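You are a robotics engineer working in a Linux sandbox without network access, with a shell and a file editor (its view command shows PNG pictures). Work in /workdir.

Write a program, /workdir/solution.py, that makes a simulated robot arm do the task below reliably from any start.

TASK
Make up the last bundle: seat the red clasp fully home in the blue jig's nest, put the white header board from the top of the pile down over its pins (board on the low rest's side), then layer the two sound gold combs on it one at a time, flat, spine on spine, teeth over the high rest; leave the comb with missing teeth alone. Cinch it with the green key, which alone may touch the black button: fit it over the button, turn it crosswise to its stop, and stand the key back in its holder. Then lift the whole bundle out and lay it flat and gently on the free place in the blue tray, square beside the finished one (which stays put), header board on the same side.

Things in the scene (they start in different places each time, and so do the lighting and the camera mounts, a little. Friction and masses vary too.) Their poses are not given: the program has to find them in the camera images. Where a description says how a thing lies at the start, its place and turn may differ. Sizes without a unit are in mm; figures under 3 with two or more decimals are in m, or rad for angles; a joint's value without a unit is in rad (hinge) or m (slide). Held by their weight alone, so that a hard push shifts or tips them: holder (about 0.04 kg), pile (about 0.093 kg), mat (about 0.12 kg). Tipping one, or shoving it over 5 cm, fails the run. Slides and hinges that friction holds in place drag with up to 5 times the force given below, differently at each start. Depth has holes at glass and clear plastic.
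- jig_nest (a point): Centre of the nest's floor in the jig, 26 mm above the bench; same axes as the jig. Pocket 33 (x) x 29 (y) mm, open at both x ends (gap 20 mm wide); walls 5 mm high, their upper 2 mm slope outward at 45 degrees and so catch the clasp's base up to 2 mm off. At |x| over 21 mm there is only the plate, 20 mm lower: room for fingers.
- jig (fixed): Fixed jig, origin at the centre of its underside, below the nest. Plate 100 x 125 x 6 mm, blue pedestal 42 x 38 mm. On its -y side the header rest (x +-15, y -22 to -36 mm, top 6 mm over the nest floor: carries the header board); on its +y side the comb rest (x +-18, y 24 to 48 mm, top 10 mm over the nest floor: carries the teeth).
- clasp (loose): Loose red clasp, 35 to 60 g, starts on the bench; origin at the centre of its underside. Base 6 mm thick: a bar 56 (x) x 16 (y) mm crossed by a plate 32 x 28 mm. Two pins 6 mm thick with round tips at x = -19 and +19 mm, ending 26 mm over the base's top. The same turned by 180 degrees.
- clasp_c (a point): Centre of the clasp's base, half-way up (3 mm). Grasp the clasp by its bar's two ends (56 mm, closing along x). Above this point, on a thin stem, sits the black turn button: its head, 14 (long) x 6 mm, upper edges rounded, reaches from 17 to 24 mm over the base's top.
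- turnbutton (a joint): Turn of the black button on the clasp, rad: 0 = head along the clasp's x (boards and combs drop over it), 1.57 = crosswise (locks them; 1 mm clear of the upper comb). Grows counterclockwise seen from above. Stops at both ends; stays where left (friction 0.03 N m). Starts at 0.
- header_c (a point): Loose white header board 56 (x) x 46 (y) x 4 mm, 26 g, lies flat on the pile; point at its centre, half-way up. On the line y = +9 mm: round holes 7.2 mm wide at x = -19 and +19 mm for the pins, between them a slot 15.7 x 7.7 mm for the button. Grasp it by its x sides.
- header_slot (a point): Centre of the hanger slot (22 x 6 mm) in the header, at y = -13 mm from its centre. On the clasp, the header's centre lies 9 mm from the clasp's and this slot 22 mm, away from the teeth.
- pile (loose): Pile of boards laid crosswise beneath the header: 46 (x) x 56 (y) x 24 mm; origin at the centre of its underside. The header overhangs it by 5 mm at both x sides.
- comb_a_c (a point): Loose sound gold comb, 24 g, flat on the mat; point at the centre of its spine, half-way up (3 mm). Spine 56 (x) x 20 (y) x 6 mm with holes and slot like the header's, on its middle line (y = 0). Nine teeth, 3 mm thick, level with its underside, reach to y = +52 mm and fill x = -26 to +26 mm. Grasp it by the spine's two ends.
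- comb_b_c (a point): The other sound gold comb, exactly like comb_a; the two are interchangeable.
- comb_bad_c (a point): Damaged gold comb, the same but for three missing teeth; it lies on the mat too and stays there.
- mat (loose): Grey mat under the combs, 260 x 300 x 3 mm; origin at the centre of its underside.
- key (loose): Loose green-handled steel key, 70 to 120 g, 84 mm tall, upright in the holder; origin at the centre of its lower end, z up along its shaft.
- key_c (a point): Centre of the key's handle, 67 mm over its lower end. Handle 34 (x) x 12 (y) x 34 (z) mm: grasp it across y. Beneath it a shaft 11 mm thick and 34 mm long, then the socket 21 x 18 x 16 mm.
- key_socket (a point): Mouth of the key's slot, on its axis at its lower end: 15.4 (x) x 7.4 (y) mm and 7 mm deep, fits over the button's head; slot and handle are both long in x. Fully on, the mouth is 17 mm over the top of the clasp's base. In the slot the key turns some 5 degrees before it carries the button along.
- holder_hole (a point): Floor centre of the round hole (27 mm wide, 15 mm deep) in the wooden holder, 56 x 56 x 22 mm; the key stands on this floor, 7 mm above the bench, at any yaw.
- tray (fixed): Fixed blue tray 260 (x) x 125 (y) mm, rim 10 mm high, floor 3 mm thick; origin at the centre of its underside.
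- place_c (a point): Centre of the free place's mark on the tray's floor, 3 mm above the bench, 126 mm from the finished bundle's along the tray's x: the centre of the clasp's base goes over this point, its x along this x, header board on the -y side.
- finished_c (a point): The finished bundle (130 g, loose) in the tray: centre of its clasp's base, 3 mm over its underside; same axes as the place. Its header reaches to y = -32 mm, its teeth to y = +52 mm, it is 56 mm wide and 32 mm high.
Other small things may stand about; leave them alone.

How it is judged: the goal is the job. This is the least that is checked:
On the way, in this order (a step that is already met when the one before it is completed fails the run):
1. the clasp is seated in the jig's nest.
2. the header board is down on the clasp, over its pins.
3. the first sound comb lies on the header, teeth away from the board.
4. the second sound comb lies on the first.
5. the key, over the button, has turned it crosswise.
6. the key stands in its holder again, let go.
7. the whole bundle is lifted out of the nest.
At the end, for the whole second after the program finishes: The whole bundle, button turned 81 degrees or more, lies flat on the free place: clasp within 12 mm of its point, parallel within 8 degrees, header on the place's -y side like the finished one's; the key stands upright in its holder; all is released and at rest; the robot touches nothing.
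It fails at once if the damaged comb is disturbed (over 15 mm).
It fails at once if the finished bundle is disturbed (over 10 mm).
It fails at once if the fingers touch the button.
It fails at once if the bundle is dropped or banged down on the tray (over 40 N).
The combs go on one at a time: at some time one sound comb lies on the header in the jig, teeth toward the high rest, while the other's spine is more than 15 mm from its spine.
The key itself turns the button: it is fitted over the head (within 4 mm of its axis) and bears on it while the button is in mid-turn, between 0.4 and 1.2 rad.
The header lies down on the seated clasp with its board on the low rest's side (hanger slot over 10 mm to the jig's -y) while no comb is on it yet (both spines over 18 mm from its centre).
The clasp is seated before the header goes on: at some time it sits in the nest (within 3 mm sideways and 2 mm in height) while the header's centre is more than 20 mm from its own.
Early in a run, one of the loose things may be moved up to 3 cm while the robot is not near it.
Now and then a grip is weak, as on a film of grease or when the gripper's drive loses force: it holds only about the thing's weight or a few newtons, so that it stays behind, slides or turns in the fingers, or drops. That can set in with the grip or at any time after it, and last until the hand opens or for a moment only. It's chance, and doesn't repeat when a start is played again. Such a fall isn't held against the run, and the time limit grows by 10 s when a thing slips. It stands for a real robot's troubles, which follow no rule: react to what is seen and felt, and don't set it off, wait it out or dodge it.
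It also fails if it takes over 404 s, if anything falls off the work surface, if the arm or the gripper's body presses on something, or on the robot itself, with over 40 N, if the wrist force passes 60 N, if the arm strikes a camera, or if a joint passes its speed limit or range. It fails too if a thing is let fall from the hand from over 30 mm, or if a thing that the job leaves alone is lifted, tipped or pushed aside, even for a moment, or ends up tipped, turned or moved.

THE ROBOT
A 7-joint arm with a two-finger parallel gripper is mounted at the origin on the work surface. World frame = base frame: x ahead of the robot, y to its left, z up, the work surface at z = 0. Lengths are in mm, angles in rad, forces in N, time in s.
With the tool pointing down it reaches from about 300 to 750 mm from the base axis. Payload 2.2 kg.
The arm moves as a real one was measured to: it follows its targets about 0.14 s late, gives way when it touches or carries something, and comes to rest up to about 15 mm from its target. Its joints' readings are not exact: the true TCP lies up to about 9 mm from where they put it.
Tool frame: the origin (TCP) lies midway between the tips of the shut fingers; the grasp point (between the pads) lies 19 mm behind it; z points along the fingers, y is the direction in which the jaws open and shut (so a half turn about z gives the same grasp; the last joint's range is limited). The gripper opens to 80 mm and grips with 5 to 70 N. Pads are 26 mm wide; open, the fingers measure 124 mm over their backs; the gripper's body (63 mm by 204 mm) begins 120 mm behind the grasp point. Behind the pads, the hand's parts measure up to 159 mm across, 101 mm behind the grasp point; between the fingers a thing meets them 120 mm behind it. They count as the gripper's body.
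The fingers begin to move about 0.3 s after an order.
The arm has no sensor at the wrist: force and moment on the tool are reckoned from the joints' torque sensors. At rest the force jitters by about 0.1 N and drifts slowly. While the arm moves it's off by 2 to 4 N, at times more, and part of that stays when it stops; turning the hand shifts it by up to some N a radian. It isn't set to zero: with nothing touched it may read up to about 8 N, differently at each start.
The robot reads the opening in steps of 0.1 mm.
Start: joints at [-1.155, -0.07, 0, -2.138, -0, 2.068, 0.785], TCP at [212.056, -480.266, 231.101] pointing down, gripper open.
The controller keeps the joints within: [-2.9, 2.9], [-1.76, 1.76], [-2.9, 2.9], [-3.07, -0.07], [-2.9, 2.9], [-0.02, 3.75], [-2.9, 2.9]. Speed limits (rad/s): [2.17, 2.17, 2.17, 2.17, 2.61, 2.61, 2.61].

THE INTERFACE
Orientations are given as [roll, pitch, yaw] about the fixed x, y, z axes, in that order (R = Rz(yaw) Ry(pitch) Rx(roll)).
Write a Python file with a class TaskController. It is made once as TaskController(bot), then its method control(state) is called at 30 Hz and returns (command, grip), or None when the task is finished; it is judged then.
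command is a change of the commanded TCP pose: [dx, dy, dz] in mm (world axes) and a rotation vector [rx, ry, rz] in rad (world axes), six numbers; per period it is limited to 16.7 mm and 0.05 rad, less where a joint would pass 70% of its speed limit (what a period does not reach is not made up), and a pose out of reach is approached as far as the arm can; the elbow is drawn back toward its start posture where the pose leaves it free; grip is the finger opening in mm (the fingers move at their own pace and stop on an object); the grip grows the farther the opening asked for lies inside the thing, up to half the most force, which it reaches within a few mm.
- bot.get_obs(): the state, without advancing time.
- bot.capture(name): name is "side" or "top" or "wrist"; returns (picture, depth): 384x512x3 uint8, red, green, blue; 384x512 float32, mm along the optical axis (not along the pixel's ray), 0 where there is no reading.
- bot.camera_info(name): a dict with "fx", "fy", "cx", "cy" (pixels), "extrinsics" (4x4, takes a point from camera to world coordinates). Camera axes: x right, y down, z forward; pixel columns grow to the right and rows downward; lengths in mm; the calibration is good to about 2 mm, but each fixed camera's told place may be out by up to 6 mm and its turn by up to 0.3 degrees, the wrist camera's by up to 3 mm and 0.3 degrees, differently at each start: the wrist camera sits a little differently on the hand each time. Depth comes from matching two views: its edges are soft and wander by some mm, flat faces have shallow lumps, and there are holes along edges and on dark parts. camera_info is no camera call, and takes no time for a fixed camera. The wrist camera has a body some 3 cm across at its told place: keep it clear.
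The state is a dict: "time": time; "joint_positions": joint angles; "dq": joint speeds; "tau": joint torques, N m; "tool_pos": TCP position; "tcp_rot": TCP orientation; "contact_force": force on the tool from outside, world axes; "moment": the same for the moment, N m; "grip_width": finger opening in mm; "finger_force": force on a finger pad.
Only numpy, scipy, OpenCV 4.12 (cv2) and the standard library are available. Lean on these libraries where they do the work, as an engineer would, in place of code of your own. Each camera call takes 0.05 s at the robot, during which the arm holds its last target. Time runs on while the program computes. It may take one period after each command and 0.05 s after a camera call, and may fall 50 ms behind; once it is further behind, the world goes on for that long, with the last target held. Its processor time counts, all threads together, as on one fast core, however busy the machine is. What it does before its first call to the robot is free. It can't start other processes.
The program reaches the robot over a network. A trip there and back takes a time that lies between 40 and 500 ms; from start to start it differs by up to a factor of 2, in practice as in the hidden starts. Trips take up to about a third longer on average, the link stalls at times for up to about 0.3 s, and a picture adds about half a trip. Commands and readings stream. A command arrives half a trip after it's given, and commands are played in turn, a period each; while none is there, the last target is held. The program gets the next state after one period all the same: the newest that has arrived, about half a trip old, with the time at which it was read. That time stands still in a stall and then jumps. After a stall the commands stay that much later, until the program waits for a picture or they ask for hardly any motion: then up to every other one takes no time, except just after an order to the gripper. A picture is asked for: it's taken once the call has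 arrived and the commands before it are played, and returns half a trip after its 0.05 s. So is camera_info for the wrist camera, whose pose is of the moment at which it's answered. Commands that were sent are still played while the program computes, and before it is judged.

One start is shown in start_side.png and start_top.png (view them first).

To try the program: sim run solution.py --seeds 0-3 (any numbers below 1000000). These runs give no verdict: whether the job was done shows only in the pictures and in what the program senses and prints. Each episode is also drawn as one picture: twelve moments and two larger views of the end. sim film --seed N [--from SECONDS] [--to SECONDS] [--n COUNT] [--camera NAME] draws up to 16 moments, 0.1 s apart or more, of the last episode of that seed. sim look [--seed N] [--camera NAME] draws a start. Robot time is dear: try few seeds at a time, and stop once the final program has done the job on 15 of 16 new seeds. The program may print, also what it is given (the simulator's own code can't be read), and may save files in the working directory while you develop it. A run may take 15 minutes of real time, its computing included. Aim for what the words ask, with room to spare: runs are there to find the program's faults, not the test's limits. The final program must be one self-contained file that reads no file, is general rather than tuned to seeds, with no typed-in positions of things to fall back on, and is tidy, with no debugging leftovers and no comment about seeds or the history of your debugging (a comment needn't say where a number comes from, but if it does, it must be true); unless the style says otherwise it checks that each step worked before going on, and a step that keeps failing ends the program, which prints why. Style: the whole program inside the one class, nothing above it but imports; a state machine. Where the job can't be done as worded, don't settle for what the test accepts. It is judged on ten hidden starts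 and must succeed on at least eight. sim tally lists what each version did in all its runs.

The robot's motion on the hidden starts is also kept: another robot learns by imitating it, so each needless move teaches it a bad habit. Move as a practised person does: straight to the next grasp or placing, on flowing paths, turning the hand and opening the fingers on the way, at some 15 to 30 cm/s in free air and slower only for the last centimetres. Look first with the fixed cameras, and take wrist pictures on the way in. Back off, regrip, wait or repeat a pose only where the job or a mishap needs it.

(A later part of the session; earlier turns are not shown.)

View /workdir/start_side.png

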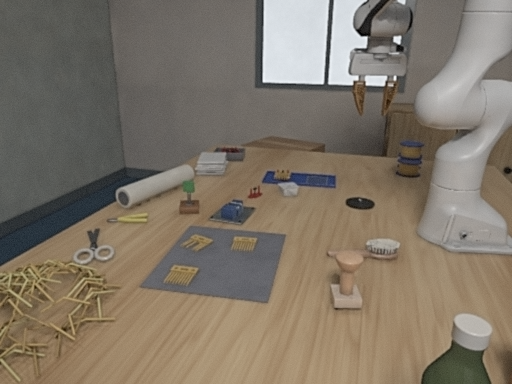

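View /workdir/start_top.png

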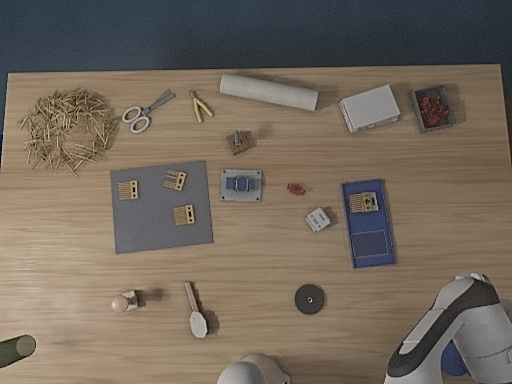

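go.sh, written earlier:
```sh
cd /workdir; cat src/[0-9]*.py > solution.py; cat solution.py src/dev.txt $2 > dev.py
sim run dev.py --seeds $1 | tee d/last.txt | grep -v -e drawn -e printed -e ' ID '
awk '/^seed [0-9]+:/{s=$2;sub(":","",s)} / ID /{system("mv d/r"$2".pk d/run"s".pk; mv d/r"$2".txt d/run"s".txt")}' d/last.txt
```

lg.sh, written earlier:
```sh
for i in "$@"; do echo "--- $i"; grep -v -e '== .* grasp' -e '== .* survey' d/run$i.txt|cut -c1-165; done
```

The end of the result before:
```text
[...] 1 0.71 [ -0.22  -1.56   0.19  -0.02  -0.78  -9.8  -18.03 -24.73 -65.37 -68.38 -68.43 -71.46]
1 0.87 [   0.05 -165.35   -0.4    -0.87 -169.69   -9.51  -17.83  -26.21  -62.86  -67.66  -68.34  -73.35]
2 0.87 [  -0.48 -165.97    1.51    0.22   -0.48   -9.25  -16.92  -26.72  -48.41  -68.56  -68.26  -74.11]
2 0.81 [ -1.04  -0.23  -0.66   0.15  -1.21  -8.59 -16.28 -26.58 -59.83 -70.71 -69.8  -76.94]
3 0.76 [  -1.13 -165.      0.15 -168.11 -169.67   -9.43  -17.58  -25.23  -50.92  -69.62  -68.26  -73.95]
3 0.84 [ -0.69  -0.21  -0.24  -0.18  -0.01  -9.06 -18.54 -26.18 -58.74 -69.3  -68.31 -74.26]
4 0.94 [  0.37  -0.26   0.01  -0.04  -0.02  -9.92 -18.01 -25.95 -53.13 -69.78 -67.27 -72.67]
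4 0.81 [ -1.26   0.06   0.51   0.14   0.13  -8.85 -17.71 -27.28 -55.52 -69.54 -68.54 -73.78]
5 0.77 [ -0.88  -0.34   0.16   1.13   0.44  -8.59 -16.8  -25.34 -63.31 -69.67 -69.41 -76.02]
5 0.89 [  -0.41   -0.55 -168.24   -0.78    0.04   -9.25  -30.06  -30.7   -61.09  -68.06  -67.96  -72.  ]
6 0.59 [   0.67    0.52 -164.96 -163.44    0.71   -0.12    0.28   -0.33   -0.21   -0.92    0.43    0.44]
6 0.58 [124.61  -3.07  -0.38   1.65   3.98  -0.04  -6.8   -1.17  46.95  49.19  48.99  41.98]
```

```bash
cd /workdir; python3 - <<'E'
from ed import *
rep('''            light = np.sqrt(abs(self.sample(view.rgb, pixels, cv2.INTER_CUBIC).mean(2)))
            return np.sum(np.diff(light, axis=1).mean(0) ** 2)
''','''            red = np.sqrt(abs(self.sample(view.rgb, pixels, cv2.INTER_CUBIC)[..., 0]))
            left, right = np.split(np.diff(red, axis=1).mean(0), 2)
            return right.max() - left.min()
''')
method('measure_held','''
    def measure_held(self, view):
        """The held part's pose and how well it fits. In a weak grip it may have pitched or slid, so that is searched."""
        kind = self.step.part
        options = dict(tilt=(0.003, 0.02), turn=0.004) if kind == "key" else dict(tilt=(0.015, 0.005), turn=0.01)

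        def merit(fit):
            close, read = (len(self.face_depths(view, kind, fit[0], within)[0]) for within in (2, 120))
            return fit[1] * close / max(read, 15)

        best = self.fit(view, kind, view.hand @ self.held, slack=7, **options)
        if merit(best) < (0.7 if self.grip_feel == "weak" or self.step.setbacks else 0.35):
            starts = [view.hand @ self.shifted(np.eye(4), [0, 0, slide, 0, pitch, 0]) @ self.held
                      for pitch in np.radians([0, -7, 7, -14, 14, -22, 22, -31, 31])
                      for slide in ((0, 18) if kind == "key" else (0,))]
            moved = max((self.fit(view, kind, start, slack=20, **options) for start in starts), key=merit)
            best = moved if merit(moved) > merit(best) + 0.15 else best
        return best[0], merit(best)
''')
rep("if part_agreement < 0.4:","if part_agreement < 0.3:")
rep('''        s.say('   fit',len''','''        if a>.55 or len(s.F)<2 or s.F[-2][:2]!=s.F[-1][:2]:s.say('   fit',len''')
E
python3 bt.py 0 1 2 3 4 5 6; python3 - <<'E'
from vt2 import *
C.steps=C.build_steps();C.grip_feel='weak'
for n in range(7):
    D=load(n);seen=set();s=''
    for f in D['F']:
        if f[1]==C.steps[f[7]].part and f[6]=='carry' and f[0] not in seen and len(seen)<8:
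            seen.add(f[0]);v=C.make_view(*D['V'][f[0]]);v.hand=f[8];C.step_index=f[7];C.held=np.linalg.inv(f[8])@f[2]
            T,m=C.measure_held(v);s+=' %s %.2f(%.0f)'%(f[1][:3],m,np.linalg.norm((T-f[3])[:3,3]))
    print(n,s)
E
bash go.sh 7-14
```

```text
0 0.9789473684210527 89.0
1 0.9272727272727272 83.99999999999999
2 0.8 89.0
3 0.9818181818181818 88.0
3 0.9636363636363636 90.0
4 0.8 89.0
5 0.9454545454545454 87.0
6 0.968421052631579 2.0
6 0.9272727272727272 90.0
0  cla 0.59(0) hea 0.80(0) com 0.90(0) com 0.83(0) key 0.77(0) key 0.70(0) bun 0.86(0)
1  cla 0.49(0) hea 0.69(0) com 0.87(0) com 0.85(0) key 0.71(0) key 0.87(1) key 0.83(0) key 0.87(0)
2  cla 0.53(0) hea 0.75(0) com 0.87(0) com 0.82(0) key 0.87(0) key 0.82(2) bun 0.78(0)
3  cla 0.56(0) hea 0.69(0) com 0.86(0) com 0.87(0) key 0.78(0) key 0.78(0) key 0.73(0) key 0.79(0)
4  cla 0.53(0) hea 0.79(0) com 0.92(0) com 0.82(0) key 0.93(0) key 0.79(0) bun 0.88(0)
5  cla 0.46(0) hea 0.85(0) com 0.91(0) com 0.79(0) key 0.75(0) key 0.82(0) bun 0.93(0)
6  cla 0.59(0) hea 0.85(0) com 0.81(1) com 0.76(0) key 0.58(0) key 0.82(28) key 0.62(0) key 0.76(0)
seed 7: ran (87.66 s, 2.94 s of it while the program computed)
  peaks (forces smoothed over 0.04 s; joint_speed as a share of its limit): {'wrist_N': 9.33, 'joint_speed': 0.57}
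    second comb: the grip is weak; trying again.
    button 90.0
seed 8: ran (50.93 s, 3.03 s of it while the program computed)
  peaks (forces smoothed over 0.04 s; joint_speed as a share of its limit): {'wrist_N': 10.08, 'joint_speed': 0.29}
    clasp: the grip is weak; trying again.
    clasp: the grip is weak; trying again.
    clasp: the grip is weak; trying again.
    clasp: the grip is weak; trying again.
    clasp: the grip is weak; trying again.
    clasp: the grip is weak; trying again.
    Stopping at the clasp: too many failed tries, in the last one the grip is weak.
seed 9: ran (84.83 s, 2.57 s of it while the program computed)
  peaks (forces smoothed over 0.04 s; joint_speed as a share of its limit): {'wrist_N': 9.85, 'joint_speed': 0.58}
    button 87.0
    bundle: the grip is weak; trying again.
    button 88.0
    Traceback (most recent call last):
      File "/workdir/dev.py", line 1136, in control
        try:r=super().control(st)
              ~~~~~~~~~~~~~~~^^^^
      File "/workdir/dev.py", line 110, in control
        next(self.activity)
        ~~~~^^^^^^^^^^^^^^^
      File "/workdir/dev.py", line 481, in state_release
        part, agreement = self.locate(view, self.known[step.name], 15)
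                          ~~~~~~~~~~~^^^^^^^^^^^^^^^^^^^^^^^^^^^^^^^^^
      File "/workdir/dev.py", line 218, in locate
        best = max(best, self.fit(view, step.part, rough @ self.pose([0, 0, 0], skew)), key=lambda fit: fit[1])
      File "/workdir/dev.py", line 218, in <lambda>
        best = max(best, self.fit(view, step.part, rough @ self.pose([0, 0, 0], skew)), key=lambda fit: fit[1])
                                                                                                        ~~~^^^
    TypeError: 'NoneType' object is not subscriptable
seed 10: ran (79.86 s, 2.7 s of it while the program computed)
  peaks (forces smoothed over 0.04 s; joint_speed as a share of its limit): {'wrist_N': 8.02, 'joint_speed': 0.54}
    button 87.0
    bundle: the grip is weak; trying again.
    button 88.0
    Traceback (most recent call last):
      File "/workdir/dev.py", line 1136, in control
        try:r=super().control(st)
              ~~~~~~~~~~~~~~~^^^^
      File "/workdir/dev.py", line 110, in control
        next(self.activity)
        ~~~~^^^^^^^^^^^^^^^
      File "/workdir/dev.py", line 362, in state_carry
        part, part_agreement = self.measure_held(view)
                               ~~~~~~~~~~~~~~~~~^^^^^^
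      File "/workdir/dev.py", line 417, in measure_held
        moved = max((self.fit(view, kind, start, slack=20, **options) for start in starts), key=merit)
      File "/workdir/dev.py", line 409, in merit
        close, read = (len(self.face_depths(view, kind, fit[0], within)[0]) for within in (2, 120))
        ^^^^^^^^^^^
      File "/workdir/dev.py", line 409, in <genexpr>
        close, read = (len(self.face_depths(view, kind, fit[0], within)[0]) for within in (2, 120))
                                                        ~~~^^^
    TypeError: 'NoneType' object is not subscriptable
seed 11: ran (75.43 s, 2.67 s of it while the program computed)
  peaks (forces smoothed over 0.04 s; joint_speed as a share of its limit): {'wrist_N': 8.59, 'joint_speed': 0.59}
    button 87.0
    Traceback (most recent call last):
      File "/workdir/dev.py", line 1136, in control
        try:r=super().control(st)
              ~~~~~~~~~~~~~~~^^^^
      File "/workdir/dev.py", line 110, in control
        next(self.activity)
        ~~~~^^^^^^^^^^^^^^^
      File "/workdir/dev.py", line 481, in state_release
        part, agreement = self.locate(view, self.known[step.name], 15)
                          ~~~~~~~~~~~^^^^^^^^^^^^^^^^^^^^^^^^^^^^^^^^^
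      File "/workdir/dev.py", line 218, in locate
        best = max(best, self.fit(view, step.part, rough @ self.pose([0, 0, 0], skew)), key=lambda fit: fit[1])
      File "/workdir/dev.py", line 218, in <lambda>
        best = max(best, self.fit(view, step.part, rough @ self.pose([0, 0, 0], skew)), key=lambda fit: fit[1])
                                                                                                        ~~~^^^
    TypeError: 'NoneType' object is not subscriptable
seed 12: ran (11.92 s, 1.77 s of it while the program computed)
  peaks (forces smoothed over 0.04 s; joint_speed as a share of its limit): {'wrist_N': 8.0, 'joint_speed': 0.22}
    Traceback (most recent call last):
      File "/workdir/dev.py", line 1136, in control
        try:r=super().control(st)
              ~~~~~~~~~~~~~~~^^^^
      File "/workdir/dev.py", line 110, in control
        next(self.activity)
        ~~~~^^^^^^^^^^^^^^^
      File "/workdir/dev.py", line 361, in state_carry
        target, target_agreement = self.measure_target(view)
                                   ~~~~~~~~~~~~~~~~~~~^^^^^^
      File "/workdir/dev.py", line 398, in measure_target
        if max(agreement for _, agreement in fits) < 0.65:
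           ~~~^^^^^^^^^^^^^^^^^^^^^^^^^^^^^^^^^^^^
      File "/workdir/dev.py", line 398, in <genexpr>
        if max(agreement for _, agreement in fits) < 0.65:
                             ^^^^^^^^^^^^
    TypeError: cannot unpack non-iterable NoneType object
seed 13: ran (75.81 s, 1.81 s of it while the program computed)
  peaks (forces smoothed over 0.04 s; joint_speed as a share of its limit): {'wrist_N': 8.17, 'joint_speed': 0.61}
    button 89.0
seed 14: ran (77.44 s, 1.91 s of it while the program computed)
  peaks (forces smoothed over 0.04 s; joint_speed as a share of its limit): {'wrist_N': 10.07, 'joint_speed': 0.6}
    button 90.0
    Traceback (most recent call last):
      File "/workdir/dev.py", line 1136, in control
        try:r=super().control(st)
              ~~~~~~~~~~~~~~~^^^^
      File "/workdir/dev.py", line 110, in control
        next(self.activity)
        ~~~~^^^^^^^^^^^^^^^
      File "/workdir/dev.py", line 481, in state_release
        part, agreement = self.locate(view, self.known[step.name], 15)
                          ~~~~~~~~~~~^^^^^^^^^^^^^^^^^^^^^^^^^^^^^^^^^
      File "/workdir/dev.py", line 218, in locate
        best = max(best, self.fit(view, step.part, rough @ self.pose([0, 0, 0], skew)), key=lambda fit: fit[1])
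      File "/workdir/dev.py", line 218, in <lambda>
        best = max(best, self.fit(view, step.part, rough @ self.pose([0, 0, 0], skew)), key=lambda fit: fit[1])
                                                                                                        ~~~^^^
    TypeError: 'NoneType' object is not subscriptable
8 run
```

```bash
cd /workdir; python3 - <<'E'
from ed import *
rep(".max());return T,a",".max())\n        return T,a")
E
sed -i "s/e\[2\]=='recover'/e[2]=='put_back'/; s/k-30/k-14/; s/k+6:2/k+22:2/" gr.py; python3 gr.py 8 7 9 10 | cut -c1-420; bash lg.sh 8 | head -14;  bash lg.sh 9 10 | grep -A16 'bundle approach' | cut -c1-150|head -60; for i in 7 9 10 11 13 14; do grep lower d/run$i.txt | cut -c1-130; echo; done; python3 show.py 8 1,2,3 90
```

View /workdir/pics/a.png

```text
8 [(71, 0, 'grasp'), (155, 0, 'carry'), (174, 0, 'put_back')]
8.0 z3.0 w52.6 f32 | 8.1 z3.0 w52.4 f35 | 8.2 z3.0 w52.4 f35 | 8.2 z3.0 w52.4 f35 | 8.3 z3.1 w52.4 f35 | 8.4 z4.6 w52.4 f35 | 8.4 z5.4 w52.4 f35 | 8.5 z8.3 w51.5 f12 | 8.6 z17.9 w52.7 f9 | 8.6 z23.3 w52.7 f9 | 8.7 z32.7 w52.7 f9 | 8.8 z39.9 w52.7 f9 | 8.8 z40.7 w52.7 f9 | 8.9 z46.5 w52.7 f9 | 9.0 z53.1 w52.7 f9 | 9.1 z57.3 w52.7 f9 | 9.1 z59.2 w52.7 f9 | 9.2 z60.1 w52.7 f9
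8 [(277, 0, 'approach'), (309, 0, 'grasp'), (367, 0, 'carry'), (375, 0, 'put_back')]
15.6 z4.3 w74.0 f0 | 15.6 z4.3 w74.0 f0 | 15.7 z4.3 w74.0 f0 | 15.8 z4.2 w67.1 f0 | 15.8 z4.2 w61.5 f0 | 15.9 z4.1 w58.3 f0 | 15.9 z4.1 w53.3 f6 | 16.1 z4.4 w46.1 f14 | 16.1 z5.0 w45.6 f17 | 16.2 z5.0 w45.5 f17 | 16.2 z5.0 w45.3 f17 | 16.3 z5.1 w45.3 f17 | 16.4 z9.5 w45.3 f17 | 16.5 z12.9 w45.3 f17 | 16.5 z17.0 w45.3 f17 | 16.6 z21.1 w45.3 f17 | 16.6 z24.2 w45.3 f17 | 16.7 z24.8 w45.3 f17
8 [(452, 0, 'approach'), (484, 0, 'grasp'), (542, 0, 'carry'), (554, 0, 'put_back')]
22.3 z4.5 w74.0 f0 | 22.4 z4.5 w74.0 f0 | 22.4 z4.5 w72.8 f0 | 22.5 z4.4 w66.4 f0 | 22.6 z4.3 w59.9 f0 | 22.6 z4.2 w53.3 f6 | 22.7 z4.2 w47.3 f28 | 22.8 z4.7 w46.0 f15 | 22.9 z5.3 w45.5 f17 | 22.9 z5.4 w45.3 f17 | 23.0 z5.7 w45.3 f17 | 23.0 z6.3 w45.3 f17 | 23.1 z9.2 w45.3 f17 | 23.2 z21.8 w45.3 f17 | 23.3 z28.3 w45.3 f17 | 23.3 z35.1 w45.3 f17 | 23.4 z39.3 w45.3 f17 | 23.4 z43.5 w45.3 f17
8 [(646, 0, 'approach'), (678, 0, 'grasp'), (736, 0, 'carry'), (743, 0, 'put_back')]
29.5 z4.6 w74.0 f0 | 29.5 z4.7 w74.0 f0 | 29.6 z4.7 w73.8 f0 | 29.6 z4.7 w72.8 f0 | 29.7 z4.6 w67.8 f0 | 29.8 z4.4 w54.1 f3 | 29.9 z4.4 w49.5 f22 | 29.9 z4.5 w46.6 f9 | 30.0 z5.2 w45.8 f15 | 30.0 z5.4 w45.5 f16 | 30.1 z5.5 w45.3 f16 | 30.2 z7.6 w45.3 f16 | 30.3 z10.1 w45.3 f16 | 30.3 z13.9 w45.3 f16 | 30.4 z17.6 w45.3 f16 | 30.4 z19.4 w45.3 f16 | 30.5 z21.0 w45.3 f16 | 30.6 z21.9 w45.3 f16
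8 [(813, 0, 'approach'), (845, 0, 'grasp'), (903, 0, 'carry'), (910, 0, 'put_back')]
35.7 z4.5 w74.0 f0 | 35.8 z4.5 w74.0 f0 | 35.9 z4.5 w72.8 f0 | 35.9 z4.4 w69.3 f0 | 36.0 z4.3 w63.1 f0 | 36.0 z4.3 w56.7 f0 | 36.1 z4.3 w49.5 f23 | 36.2 z4.4 w46.3 f11 | 36.3 z5.1 w45.6 f17 | 36.3 z5.1 w45.5 f17 | 36.4 z5.2 w45.3 f17 | 36.5 z5.9 w45.3 f17 | 36.5 z9.0 w45.3 f17 | 36.6 z10.9 w45.3 f17 | 36.6 z14.6 w45.3 f17 | 36.7 z17.1 w45.3 f17 | 36.8 z21.0 w45.3 f17 | 36.9 z21.8 w45.3 f17
8 [(981, 0, 'approach'), (1013, 0, 'grasp'), (1071, 0, 'carry'), (1079, 0, 'put_back')]
42.1 z4.7 w74.0 f0 | 42.1 z4.7 w74.0 f0 | 42.2 z4.7 w73.6 f0 | 42.3 z4.7 w68.6 f0 | 42.3 z4.6 w64.7 f0 | 42.4 z4.6 w58.3 f0 | 42.5 z4.5 w49.4 f22 | 42.5 z4.7 w46.4 f11 | 42.6 z5.4 w45.6 f16 | 42.7 z5.4 w45.3 f16 | 42.7 z5.4 w45.3 f16 | 42.8 z5.5 w45.3 f16 | 42.8 z5.5 w45.3 f16 | 42.9 z10.4 w45.3 f16 | 43.0 z15.0 w45.3 f16 | 43.1 z21.4 w45.3 f16 | 43.1 z24.2 w45.3 f16 | 43.2 z26.0 w45.3 f16
7 [(851, 3, 'approach'), (927, 3, 'grasp'), (979, 3, 'carry'), (993, 3, 'put_back')]
40.7 z7.2 w70.0 f0 | 40.7 z7.2 w70.0 f0 | 40.9 z7.0 w67.3 f0 | 40.9 z6.9 w60.8 f0 | 41.0 z6.9 w54.3 f4 | 41.1 z6.9 w52.5 f35 | 41.1 z6.9 w52.5 f35 | 41.2 z6.9 w50.4 f20 | 41.2 z6.9 w53.5 f6 | 41.3 z6.9 w53.6 f6 | 41.4 z7.6 w53.6 f6 | 41.4 z10.0 w53.6 f6 | 41.5 z14.6 w53.6 f6 | 41.6 z24.3 w53.6 f6 | 41.7 z33.4 w53.6 f6 | 41.7 z37.1 w53.6 f6 | 41.8 z47.0 w53.6 f6 | 41.8 z56.0 w53.6 f6
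9 [(1567, 5, 'release'), (1581, 6, 'approach'), (1635, 6, 'grasp'), (1689, 6, 'carry'), (1704, 6, 'put_back')]
67.2 z30.7 w69.9 f0 | 67.2 z30.7 w66.0 f0 | 67.3 z30.7 w62.3 f0 | 67.3 z30.7 w56.0 f1 | 67.4 z30.7 w53.0 f35 | 67.4 z30.7 w53.0 f35 | 67.5 z30.7 w53.0 f35 | 67.6 z30.7 w55.3 f6 | 67.7 z30.9 w55.8 f2 | 67.8 z32.3 w55.8 f2 | 67.8 z35.2 w52.8 f35 | 67.9 z40.1 w52.8 f35 | 67.9 z44.7 w52.8 f35 | 67.9 z46.4 w52.8 f35 | 68.0 z53.3 w52.8 f35 | 68.2 z68.0 w52.8 f35 | 68.2 z71.5 w52.8 f35 | 68.3 z74.9 w52.8 f35
10 [(1673, 5, 'release'), (1687, 6, 'approach'), (1746, 6, 'grasp'), (1800, 6, 'carry'), (1805, 6, 'put_back')]
68.5 z29.9 w70.0 f0 | 68.6 z29.9 w70.0 f0 | 68.7 z29.9 w70.0 f0 | 68.7 z29.9 w68.4 f0 | 68.8 z29.9 w63.0 f0 | 69.0 z29.9 w53.7 f35 | 69.0 z29.9 w53.7 f35 | 69.1 z29.9 w54.6 f11 | 69.2 z29.9 w55.8 f2 | 69.2 z29.9 w55.8 f2 | 69.3 z29.9 w55.8 f2 | 69.4 z30.6 w55.8 f2 | 69.5 z32.2 w54.1 f20 | 69.5 z34.2 w52.8 f35 | 69.6 z36.2 w52.8 f35 | 69.7 z38.0 w52.8 f35 | 69.7 z38.9 w52.8 f35 | 69.8 z39.4 w52.8 f35
--- 8
0.2 == clasp approach w 80.5 f 0 closing [ 212.  -480.2  231.3]
4.9    fit 1 clasp 0.31 [ 547.4 -182.8    3.1   -0.     0.    72.6] d [ 7.  -4.   3.1 -0.  -0.  -1.4] inhand [ 7.9  2.  55.9] dq 0.010
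4.9    fit 1 clasp 0.73 [ 556.3 -173.     3.5   -0.     0.    72.7] d [ 0.1  0.3  3.5 -0.   0.  -0.1] inhand [13.8 -9.9 55.4] dq 0.010
4.9    fit 1 clasp 0.69 [ 556.6 -173.     3.6    0.     0.    71.6] d [0.4 0.2 3.6 0.  0.  2.8] inhand [14.1 -9.9 55.4] dq 0.010
4.9    fit 1 clasp 0.76 [ 556.5 -173.1    3.5    0.     0.    73.2] d [ 0.2  0.2  3.5 -0.   0.  -3.5] inhand [14.  -9.8 55.5] dq 0.010
4.9    fit 1 clasp 0.69 [ 556.7 -173.1    3.6    0.     0.    71.3] d [0.5 0.2 3.6 0.  0.  6.5] inhand [14.2 -9.9 55.3] dq 0.010
4.9    fit 1 clasp 0.73 [ 556.5 -173.1    3.5    0.     0.    73.3] d [ 0.2  0.2  3.5 -0.   0.  -7.5] inhand [14.  -9.8 55.5] dq 0.010
7.2    lower [ 0.3  0.4 14.3  0.2  0.  -0.1] [ 0.6 -0.4  4.7 -0.1 -0.  -0.1] over lowest 4.7 dF [-1.6  1.   6.7] trim [-0.3 -0.9 -0.6] lag 0.48
7.8 == clasp carry w 70.0 f 1 closing [ 556.6 -173.3    2.8]
8.5 == clasp put_back w 51.5 f 12 firm [ 556.1 -173.1    8.3]
11.5    lower [-3.2 15.3  5.6  0.  -0.  -7.5] [ 0.2 -0.7  0.5 -0.  -0.   0.1] over lowest 0.5 dF [ 0.6 -0.9  0.9] trim [-0.3 -0.9 -0.6] lag 0.48
11.9 == clasp approach w 52.7 f 9 weak [ 556.5 -173.7    3.1]
13.6    fit 2 clasp 0.73 [ 556.7 -171.8    2.5    0.     0.    72.2] d [ 0.4  1.3 -0.3 -0.   0.  -1. ] inhand [ 0.  -1.3 73.9] dq 0.002
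62.8 == bundle approach w 10.6 f 26 firm [707.7  15.6  60.2]
65.3    fit 12 bundle 0.89 [584.4  18.2  29.1  -0.   -0.   11.3] d [ 0.3  0.4  0.8 -0.  -0.   2. ] inhand [ 0.8 -0.7 56.9] dq 0.002
67.1 == bundle carry w 70.0 f 0 closing [583.9  18.2  30.7]
67.6 == bundle put_back w 55.3 f 6 firm [584.   18.2  30.7]
70.7    lower [ 0.6 -0.4  0.7  0.   0.  -0.1] [ 0.   0.1  2.3  0.  -0.1 -0. ] over lowest 2.3 dF [-1.  -0.3  5.1] trim [0.1 0.1 0.1] lag 0.50
71.2 == bundle approach w 52.8 f 35 weak [584.4  18.3  32.9]
72.9    fit 13 bundle 0.93 [584.5  18.2  28.7  -0.   -0.   11.3] d [ 0.2 -0.  -2.7 -0.  -0.   0.1] inhand [-0.1 -0.5 76.3] dq 0.003
74.9 == bundle carry w 68.4 f 0 closing [584.3  18.5  30.2]
78.5    fit 14 mark 0.88 [ 505.5 -411.     5.8   -0.5   -0.1   -7.5] d [-4.3  7.7  2.8  0.   0.   0.5] inhand [10.6 -5.5 47.5] dq 0.006
78.5    fit 14 bundle 0.80 [ 509.6 -422.1   48.6   -0.7   -0.2   -8.2] d [ 0.1  0.5 -3.2 -0.8 -0.1 -0.3] inhand [0.2 0.1 4.7] dq 0.006
78.5 == bundle insert w 52.6 f 35 weak [ 509.5 -422.3   53.3]
80.7    lower [-0.1  0.1 22.7 -0.   0.1 -0.1] [-0.7  0.1  4.8 -0.1 -0.   0.1] over lowest 4.8 dF [-0.6  1.3  6.1] trim [-0.6 -1.3 -0.2] lag 0.50
80.7 == bundle release w 52.7 f 35 weak [ 503.9 -417.    11.8]
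82.9    fit 15 bundle 0.76 [ 503.9 -417.6    6.1   -0.    -0.    -6.4] d [-0.8 -0.7 -0.5 -0.  -0.   1. ] inhand [-0.8 -0.4 74.7] dq 0.002
82.9    fit 15 bundle 0.76 [ 503.9 -417.6    6.1   -0.    -0.    -6.4] d [ 0.6  0.6 -0.1 -0.  -0.   0.3] inhand [-0.8 -0.4 74.7] dq 0.002
82.9    fit 15 bundle 0.80 [ 503.9 -417.7    6.1   -0.    -0.    -6.4] d [ 0.6  0.5 -0.1 -0.  -0.   4.3] inhand [-0.8 -0.4 74.7] dq 0.002
82.9    fit 15 bundle 0.76 [ 503.9 -417.6    6.1   -0.    -0.    -6.4] d [ 0.6  0.6 -0.1 -0.  -0.  -3.6] inhand [-0.8 -0.4 74.7] dq 0.002
mount [  76.8   -8.8 -184.4]
--- 10
0.1 == clasp approach w 80.5 f 0 closing [ 212.  -480.2  231.3]
5.4    fit 1 clasp 0.77 [ 695.4 -134.4    2.7    0.    -0.     9.7] d [ 7.  -3.1  2.7  0.  -0.  -2.3] inhand [ 4.8 -7.2 55.8] dq 0.010
5.4    fit 1 clasp 0.77 [ 695.4 -134.4    2.7    0.    -0.     9.7] d [ 0.1  0.6  2.7  0.  -0.   0.2] inhand [ 4.8 -7.2 55.8] dq 0.010
--
64.6 == bundle approach w 10.1 f 35 firm [608.1 -11.1  60.9]
67.0    fit 12 bundle 0.98 [458.1  67.2  28.1  -0.   -0.  -10.6] d [-0.9 -0.4 -0.  -0.   0.   1.4] inhand [-0.8 -1.2 57.7] dq 0.002
68.9 == bundle carry w 53.7 f 35 closing [458.2  66.8  29.9]
69.1 == bundle put_back w 54.6 f 11 firm [458.2  66.8  29.9]
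71.2    lower [ 0.9  0.   1.5 -0.  -0.  -0.1] [ 0.2 -0.4  2.3  0.  -0.2 -0.1] over lowest 2.3 dF [-1.   1.6  6.3] trim [0.  0.2 0.2] lag 0.39
71.7 == bundle approach w 52.9 f 35 weak [458.3  66.8  31.9]
73.3    fit 13 bundle 0.87 [458.   66.6  28.2  -0.    0.  -10.5] d [-0.3 -1.  -1.9 -0.   0.   0. ] inhand [-1.3 -0.7 75.6] dq 0.003
75.2 == bundle carry w 62.3 f 0 closing [457.8  66.   29.9]
78.2    fit 14 mark 0.88 [ 413.8 -233.8    4.9   -0.5   -0.    -6. ] d [-6.5  5.8  1.9 -0.  -0.   0. ] inhand [10.7 -7.1 48.7] dq 0.016
78.2    fit 14 bundle 0.65 [ 419.7 -244.2   51.6   -0.3    0.    -6. ] d [-0.1  0.5 -0.2 -0.4 -0.  -0.1] inhand [ 1.1 -0.2  2. ] dq 0.016
78.2    fit 14 bundle 0.65 [ 419.7 -244.2   51.6   -0.3    0.    -6. ] d [-0.1  0.5 -0.2 -0.4 -0.  -0.1] inhand [ 1.1 -0.2  2. ] dq 0.016
78.2    fit 14 bundle 0.82 [ 419.5 -245.4   52.1   -5.5   -0.    -6.2] d [-0.3 -0.6  0.3  1.4 -0.2 -0.3] inhand [-0.2 -0.3  1.5] dq 0.016
78.2    fit 14 bundle 0.62 [ 419.8 -242.7   52.     4.8    0.1   -5.8] d [-0.   1.7  0.  -2.2  0.2  0. ] inhand [ 2.5 -0.2  1.7] dq 0.016
78.2    fit 14 bundle 0.64 [ 419.3 -247.7   52.8  -12.5    0.    -6. ] d [-0.4 -2.5  1.   1.4 -0.2 -0.1] inhand [-2.4 -0.2  0.9] dq 0.016
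mount [  79.    -5.9 -186.2]
8.5    lower [-0.1  0.4 29.9  0.   0.  -0.1] [ 0.2 -0.2  4.4 -0.  -0.  -0.2] over lowest 4.4 dF [-2.7 -1.6  5.8] trim [-0.1 -0.5 -
14.0    lower [-0.2  0.1 12.5  0.  -0.1 -0.3] [ 0.5  0.   3.9  0.  -0.2 -0.1] over lowest 3.9 dF [-2.2 -0.5  4.3] trim [-0.1  0.1 
23.8    lower [ 0.3  0.4 12.   0.  -0.1  0.1] [ 0.  -0.2  3.9  0.  -0.2 -0. ] over lowest 3.9 dF [ 0.3 -0.5  2. ] trim [-0.1 -0.  
35.2    lower [-0.5  0.2 11.9 -0.1 -0.1  0.1] [ 0.3 -0.   3.6 -0.  -0.2 -0. ] over lowest 3.6 dF [-1.6 -2.9  1.8] trim [-0.2  0.5 
45.0    lower [  2.1 -28.1  13.3   0.   -0.    5.1] [ 0.8 -0.1  0.7  0.  -0.1 -0. ] over lowest 0.7 dF [0.6 0.1 0.8] trim [-0.8  1
55.1    lower [-0.4  0.2  9.9 -0.   0.1  0.1] [-0.3  0.   3.8  0.  -0.1 -0. ] over lowest 3.8 dF [-1.9 -0.9  3. ] trim [-0.3  0.7 
65.4    lower [-0.5 -0.4  1.3 -0.  -0.1 -0. ] [ 0.6  0.1  3.1 -0.  -0.2 -0. ] over lowest 3.1 dF [-2.4  0.1  5. ] trim [0.1 0.7 0.
73.5    lower [ 0.1  0.9 15.8 -0.  -0.1 -0.1] [ 0.6 -0.1  3.2 -0.  -0.2 -0. ] over lowest 3.2 dF [-2.5  2.3  2.8] trim [ 0.2  0.5 
83.8    lower [ 0.3 -0.4 25.2 -0.1  0.   0.2] [ 1.2 -0.2  3.9 -0.  -0.2 -0.1] over lowest 3.9 dF [-0.9  1.1  3.5] trim [ 0.1 -0.3 

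7.0    lower [ 0.4  0.1 21.2 -0.   0.1  0.1] [ 0.9 -0.3  4.7 -0.2  0.  -0. ] over lowest 4.7 dF [-2.7 -0.8  7.1] trim [ 0.1 -0.8 -
13.8    lower [-0.4  0.2 -1.3  0.  -0.  -0. ] [-0.  -0.1  3.   0.  -0.  -0. ] over lowest 3.0 dF [-2.7  0.2  6.4] trim [0.5 0.1 0.
23.4    lower [ 0.4  0.3 11.9 -0.  -0.  -0. ] [ 0.6 -0.1  3.6 -0.1 -0.2 -0. ] over lowest 3.6 dF [-0.8  0.6  1.9] trim [ 0.1 -0.1 
33.8    lower [-0.2  0.4  9.4  0.  -0.   0.2] [ 0.6 -0.4  3.6 -0.  -0.2 -0. ] over lowest 3.6 dF [-1.5  0.6  3.8] trim [-0.1  0.3 
44.5    lower [-0.4  0.3 -0.2  0.1 -0.1  0.1] [ 0.6  0.2  3.6  0.1 -0.2  0. ] over lowest 3.6 dF [-0.7  0.9  1.2] trim [0.3 0.4 0.
54.3    lower [ 0.   0.1 10.3  0.  -0.   0.1] [ 0.2  0.3  3.   0.1 -0.2  0. ] over lowest 3.0 dF [-0.8  0.6  4. ] trim [-0.   0.4 
62.4    lower [-0.3 -0.4 13.9 -0.1  0.   0.1] [ 0.2 -0.4  3.4 -0.2 -0.2  0. ] over lowest 3.4 dF [ 2.2  0.5 -1.3] trim [ 0.4 -0.4 
70.7    lower [ 0.6 -0.4  0.7  0.   0.  -0.1] [ 0.   0.1  2.3  0.  -0.1 -0. ] over lowest 2.3 dF [-1.  -0.3  5.1] trim [0.1 0.1 0.
80.7    lower [-0.1  0.1 22.7 -0.   0.1 -0.1] [-0.7  0.1  4.8 -0.1 -0.   0.1] over lowest 4.8 dF [-0.6  1.3  6.1] trim [-0.6 -1.3 

7.6    lower [ 0.2  0.2 12.   0.   0.  -0. ] [ 0.5 -0.   6.5  0.  -0.   0. ] over lowest 6.5 dF [-3.1  0.3  6. ] trim [ 0.3 -0.4 -
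13.4    lower [ 0.5  0.2 -0.3  0.1 -0.1 -0.1] [-0.2  0.7  3.9  0.1 -0.2  0. ] over lowest 3.9 dF [-2.5  1.1  5.9] trim [-0.6  0.6 
22.5    lower [-0.4  0.2  6.5  0.1 -0.1 -0. ] [ 0.2  0.9  3.9  0.  -0.2 -0. ] over lowest 3.9 dF [-0.   0.6  3.7] trim [-0.4  1.3 
33.7    lower [-0.6 -0.  -0.1 -0.  -0.  -0. ] [ 0.5  0.2  3.2  0.1 -0.1 -0. ] over lowest 3.2 dF [-1.9 -0.8  3.9] trim [ 0.1  1.  
45.0    lower [-0.4 -0.   5.6 -0.  -0.1 -0.1] [ 0.8  0.3  3.8  0.1 -0.3 -0. ] over lowest 3.8 dF [-1.  -0.5  5.8] trim [-0.3  0.9 
56.6    lower [ 0.3  0.1 -0.2  0.1 -0.1 -0. ] [-0.3 -0.2  2.9  0.  -0.2 -0. ] over lowest 2.9 dF [-1.4  1.9  6.3] trim [-0.6  0.4 
64.1    lower [ 0.3  0.1  9.1  0.   0.  -0. ] [ 0.3  0.2  3.3  0.1 -0.2 -0. ] over lowest 3.3 dF [-2.7 -0.4  3.9] trim [0.1 0.2 0.
71.2    lower [ 0.9  0.   1.5 -0.  -0.  -0.1] [ 0.2 -0.4  2.3  0.  -0.2 -0.1] over lowest 2.3 dF [-1.   1.6  6.3] trim [0.  0.2 0.

6.9    lower [ 0.2  0.1 10.  -0.   0.1 -0.1] [ 0.7 -0.2  5.6 -0.1  0.  -0.2] over lowest 5.6 dF [-4.4  1.9  4.3] trim [ 0.1 -0.9 -
12.3    lower [ 0.1  0.   5.6  0.  -0.   0. ] [ 0.9  0.1  3.5  0.  -0.1 -0.1] over lowest 3.5 dF [-2.2 -0.3  6.9] trim [-0.2  0.  
22.0    lower [-0.4 -0.   4.4  0.  -0.  -0. ] [ 0.3 -0.   3.2 -0.  -0.2 -0. ] over lowest 3.2 dF [-1.4  0.3  3.9] trim [ 0.1 -0.  
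34.6    lower [-0.6 -0.1 -0.4  0.  -0.  -0. ] [ 1.  -0.1  2.9  0.  -0.3 -0. ] over lowest 2.9 dF [-2.3 -0.9  3. ] trim [-0.   0.4 
45.1    lower [ 0.3  0.   6.9 -0.1 -0.   0. ] [ 0.3  0.1  3.   0.  -0.2  0. ] over lowest 3.0 dF [0.  0.  4.4] trim [-0.1  0.5 -0.
54.3    lower [-0.2 -0.4  7.  -0.1 -0.1 -0. ] [-0.  -0.6  2.8 -0.  -0.1 -0. ] over lowest 2.8 dF [-1.1  1.1  1.9] trim [-0.2  0.2 
61.8    lower [ 0.6  0.2  7.4 -0.1 -0.1 -0. ] [ 0.4 -0.   2.9 -0.1 -0.2 -0. ] over lowest 2.9 dF [-1.1  1.6  3.6] trim [-0.1  0.1 
71.8    lower [-0.6  0.3 11.2 -0.  -0.   0.1] [ 0.4 -0.5  2.6 -0.  -0.1  0.1] over lowest 2.6 dF [-0.5 -1.7  2.4] trim [-0.1 -1.7 

7.2    lower [-0.  -0.2 15.8  0.  -0.  -0.2] [ 0.8 -0.1  3.7 -0.1 -0.1 -0.2] over lowest 3.7 dF [-3.2 -0.5  3.1] trim [ 0.2 -0.7 -
12.5    lower [-0.3  0.5  0.7 -0.  -0.1 -0.1] [ 0.2  0.4  3.7 -0.1 -0.1 -0.1] over lowest 3.7 dF [-0.6  1.5  4.9] trim [ 0.2  0.2 
22.4    lower [-0.1  0.3  6.1  0.  -0.  -0.1] [ 0.8  0.   4.  -0.1 -0.2 -0. ] over lowest 4.0 dF [-0.4  0.9  4.7] trim [ 0.6 -0.2 
34.3    lower [-0.4  0.4  5.8 -0.  -0.  -0. ] [ 0.7  0.3  3.8  0.  -0.3  0.1] over lowest 3.8 dF [-0.8  1.2  2.3] trim [-0.2  0.6 
44.9    lower [ 0.2 -0.2  7.8 -0.  -0.1 -0. ] [ 0.2 -0.1  3.1  0.  -0.2 -0. ] over lowest 3.1 dF [-2.6  0.9  5.7] trim [-0.4  0.  
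54.4    lower [-0.4 -0.2  0.1 -0.2 -0.1  0.1] [ 0.7  0.8  2.6 -0.1 -0.2  0. ] over lowest 2.6 dF [ 1.2 -0.1  0.9] trim [0.4 0.5 0.
62.2    lower [ 0.1 -0.8 11.2 -0.3 -0.1  0. ] [ 0.5 -0.4  2.6 -0.3 -0.2 -0. ] over lowest 2.6 dF [-1.7  1.1  1.8] trim [ 0.8 -0.1 
72.3    lower [-0.3  0.7  9.8 -0.  -0.1  0.1] [ 0.8 -0.1  3.6 -0.1 -0.2  0.1] over lowest 3.6 dF [-0.3 -0.9  2.4] trim [ 0.1 -1.  

6.6    lower [ 0.6  0.  13.4  0.   0.  -0.2] [ 1.  -0.2  5.8 -0.  -0.  -0.2] over lowest 5.8 dF [-5.3  1.3  6.6] trim [ 0.2 -0.7 -
12.5    lower [ 0.5  0.2  0.1  0.1 -0.1 -0.1] [-0.2  0.3  3.3  0.  -0.3 -0.1] over lowest 3.3 dF [-0.8 -0.6  5.2] trim [-0.5  0.2 
21.9    lower [-0.1 -0.2  8.  -0.  -0.1  0. ] [ 0.  -0.2  3.5 -0.  -0.2 -0. ] over lowest 3.5 dF [ 0.6 -0.2  4.7] trim [-0.3 -0.1 
34.7    lower [-0.5  0.1 -0.   0.  -0.  -0.1] [ 1.  -0.   3.4  0.  -0.3 -0.1] over lowest 3.4 dF [-1.   0.3  3.6] trim [ 0.3  0.5 
45.6    lower [-0.2  0.5  6.4 -0.  -0.  -0. ] [ 0.7  0.3  3.9  0.  -0.3 -0. ] over lowest 3.9 dF [ 0.6 -1.4  1.8] trim [-0.2  0.8 
55.6    lower [-0.2 -0.4  8.6 -0.  -0.1 -0. ] [ 0.2  0.   3.7 -0.  -0.2 -0. ] over lowest 3.7 dF [-4.4  1.2  4.3] trim [ 0.1  0.4 
63.4    lower [-0.1  0.3 10.3 -0.  -0.  -0.1] [ 0.8 -0.1  4.1 -0.  -0.2 -0.1] over lowest 4.1 dF [-1.4  0.8  1.3] trim [ 0.5  0.2 
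73.8    lower [-0.7  0.9 15.5 -0.  -0.  -0. ] [-0.4  0.4  4.1 -0.1 -0.1 -0.1] over lowest 4.1 dF [1.7 0.2 0.4] trim [-0.8 -1.2 -0.
```

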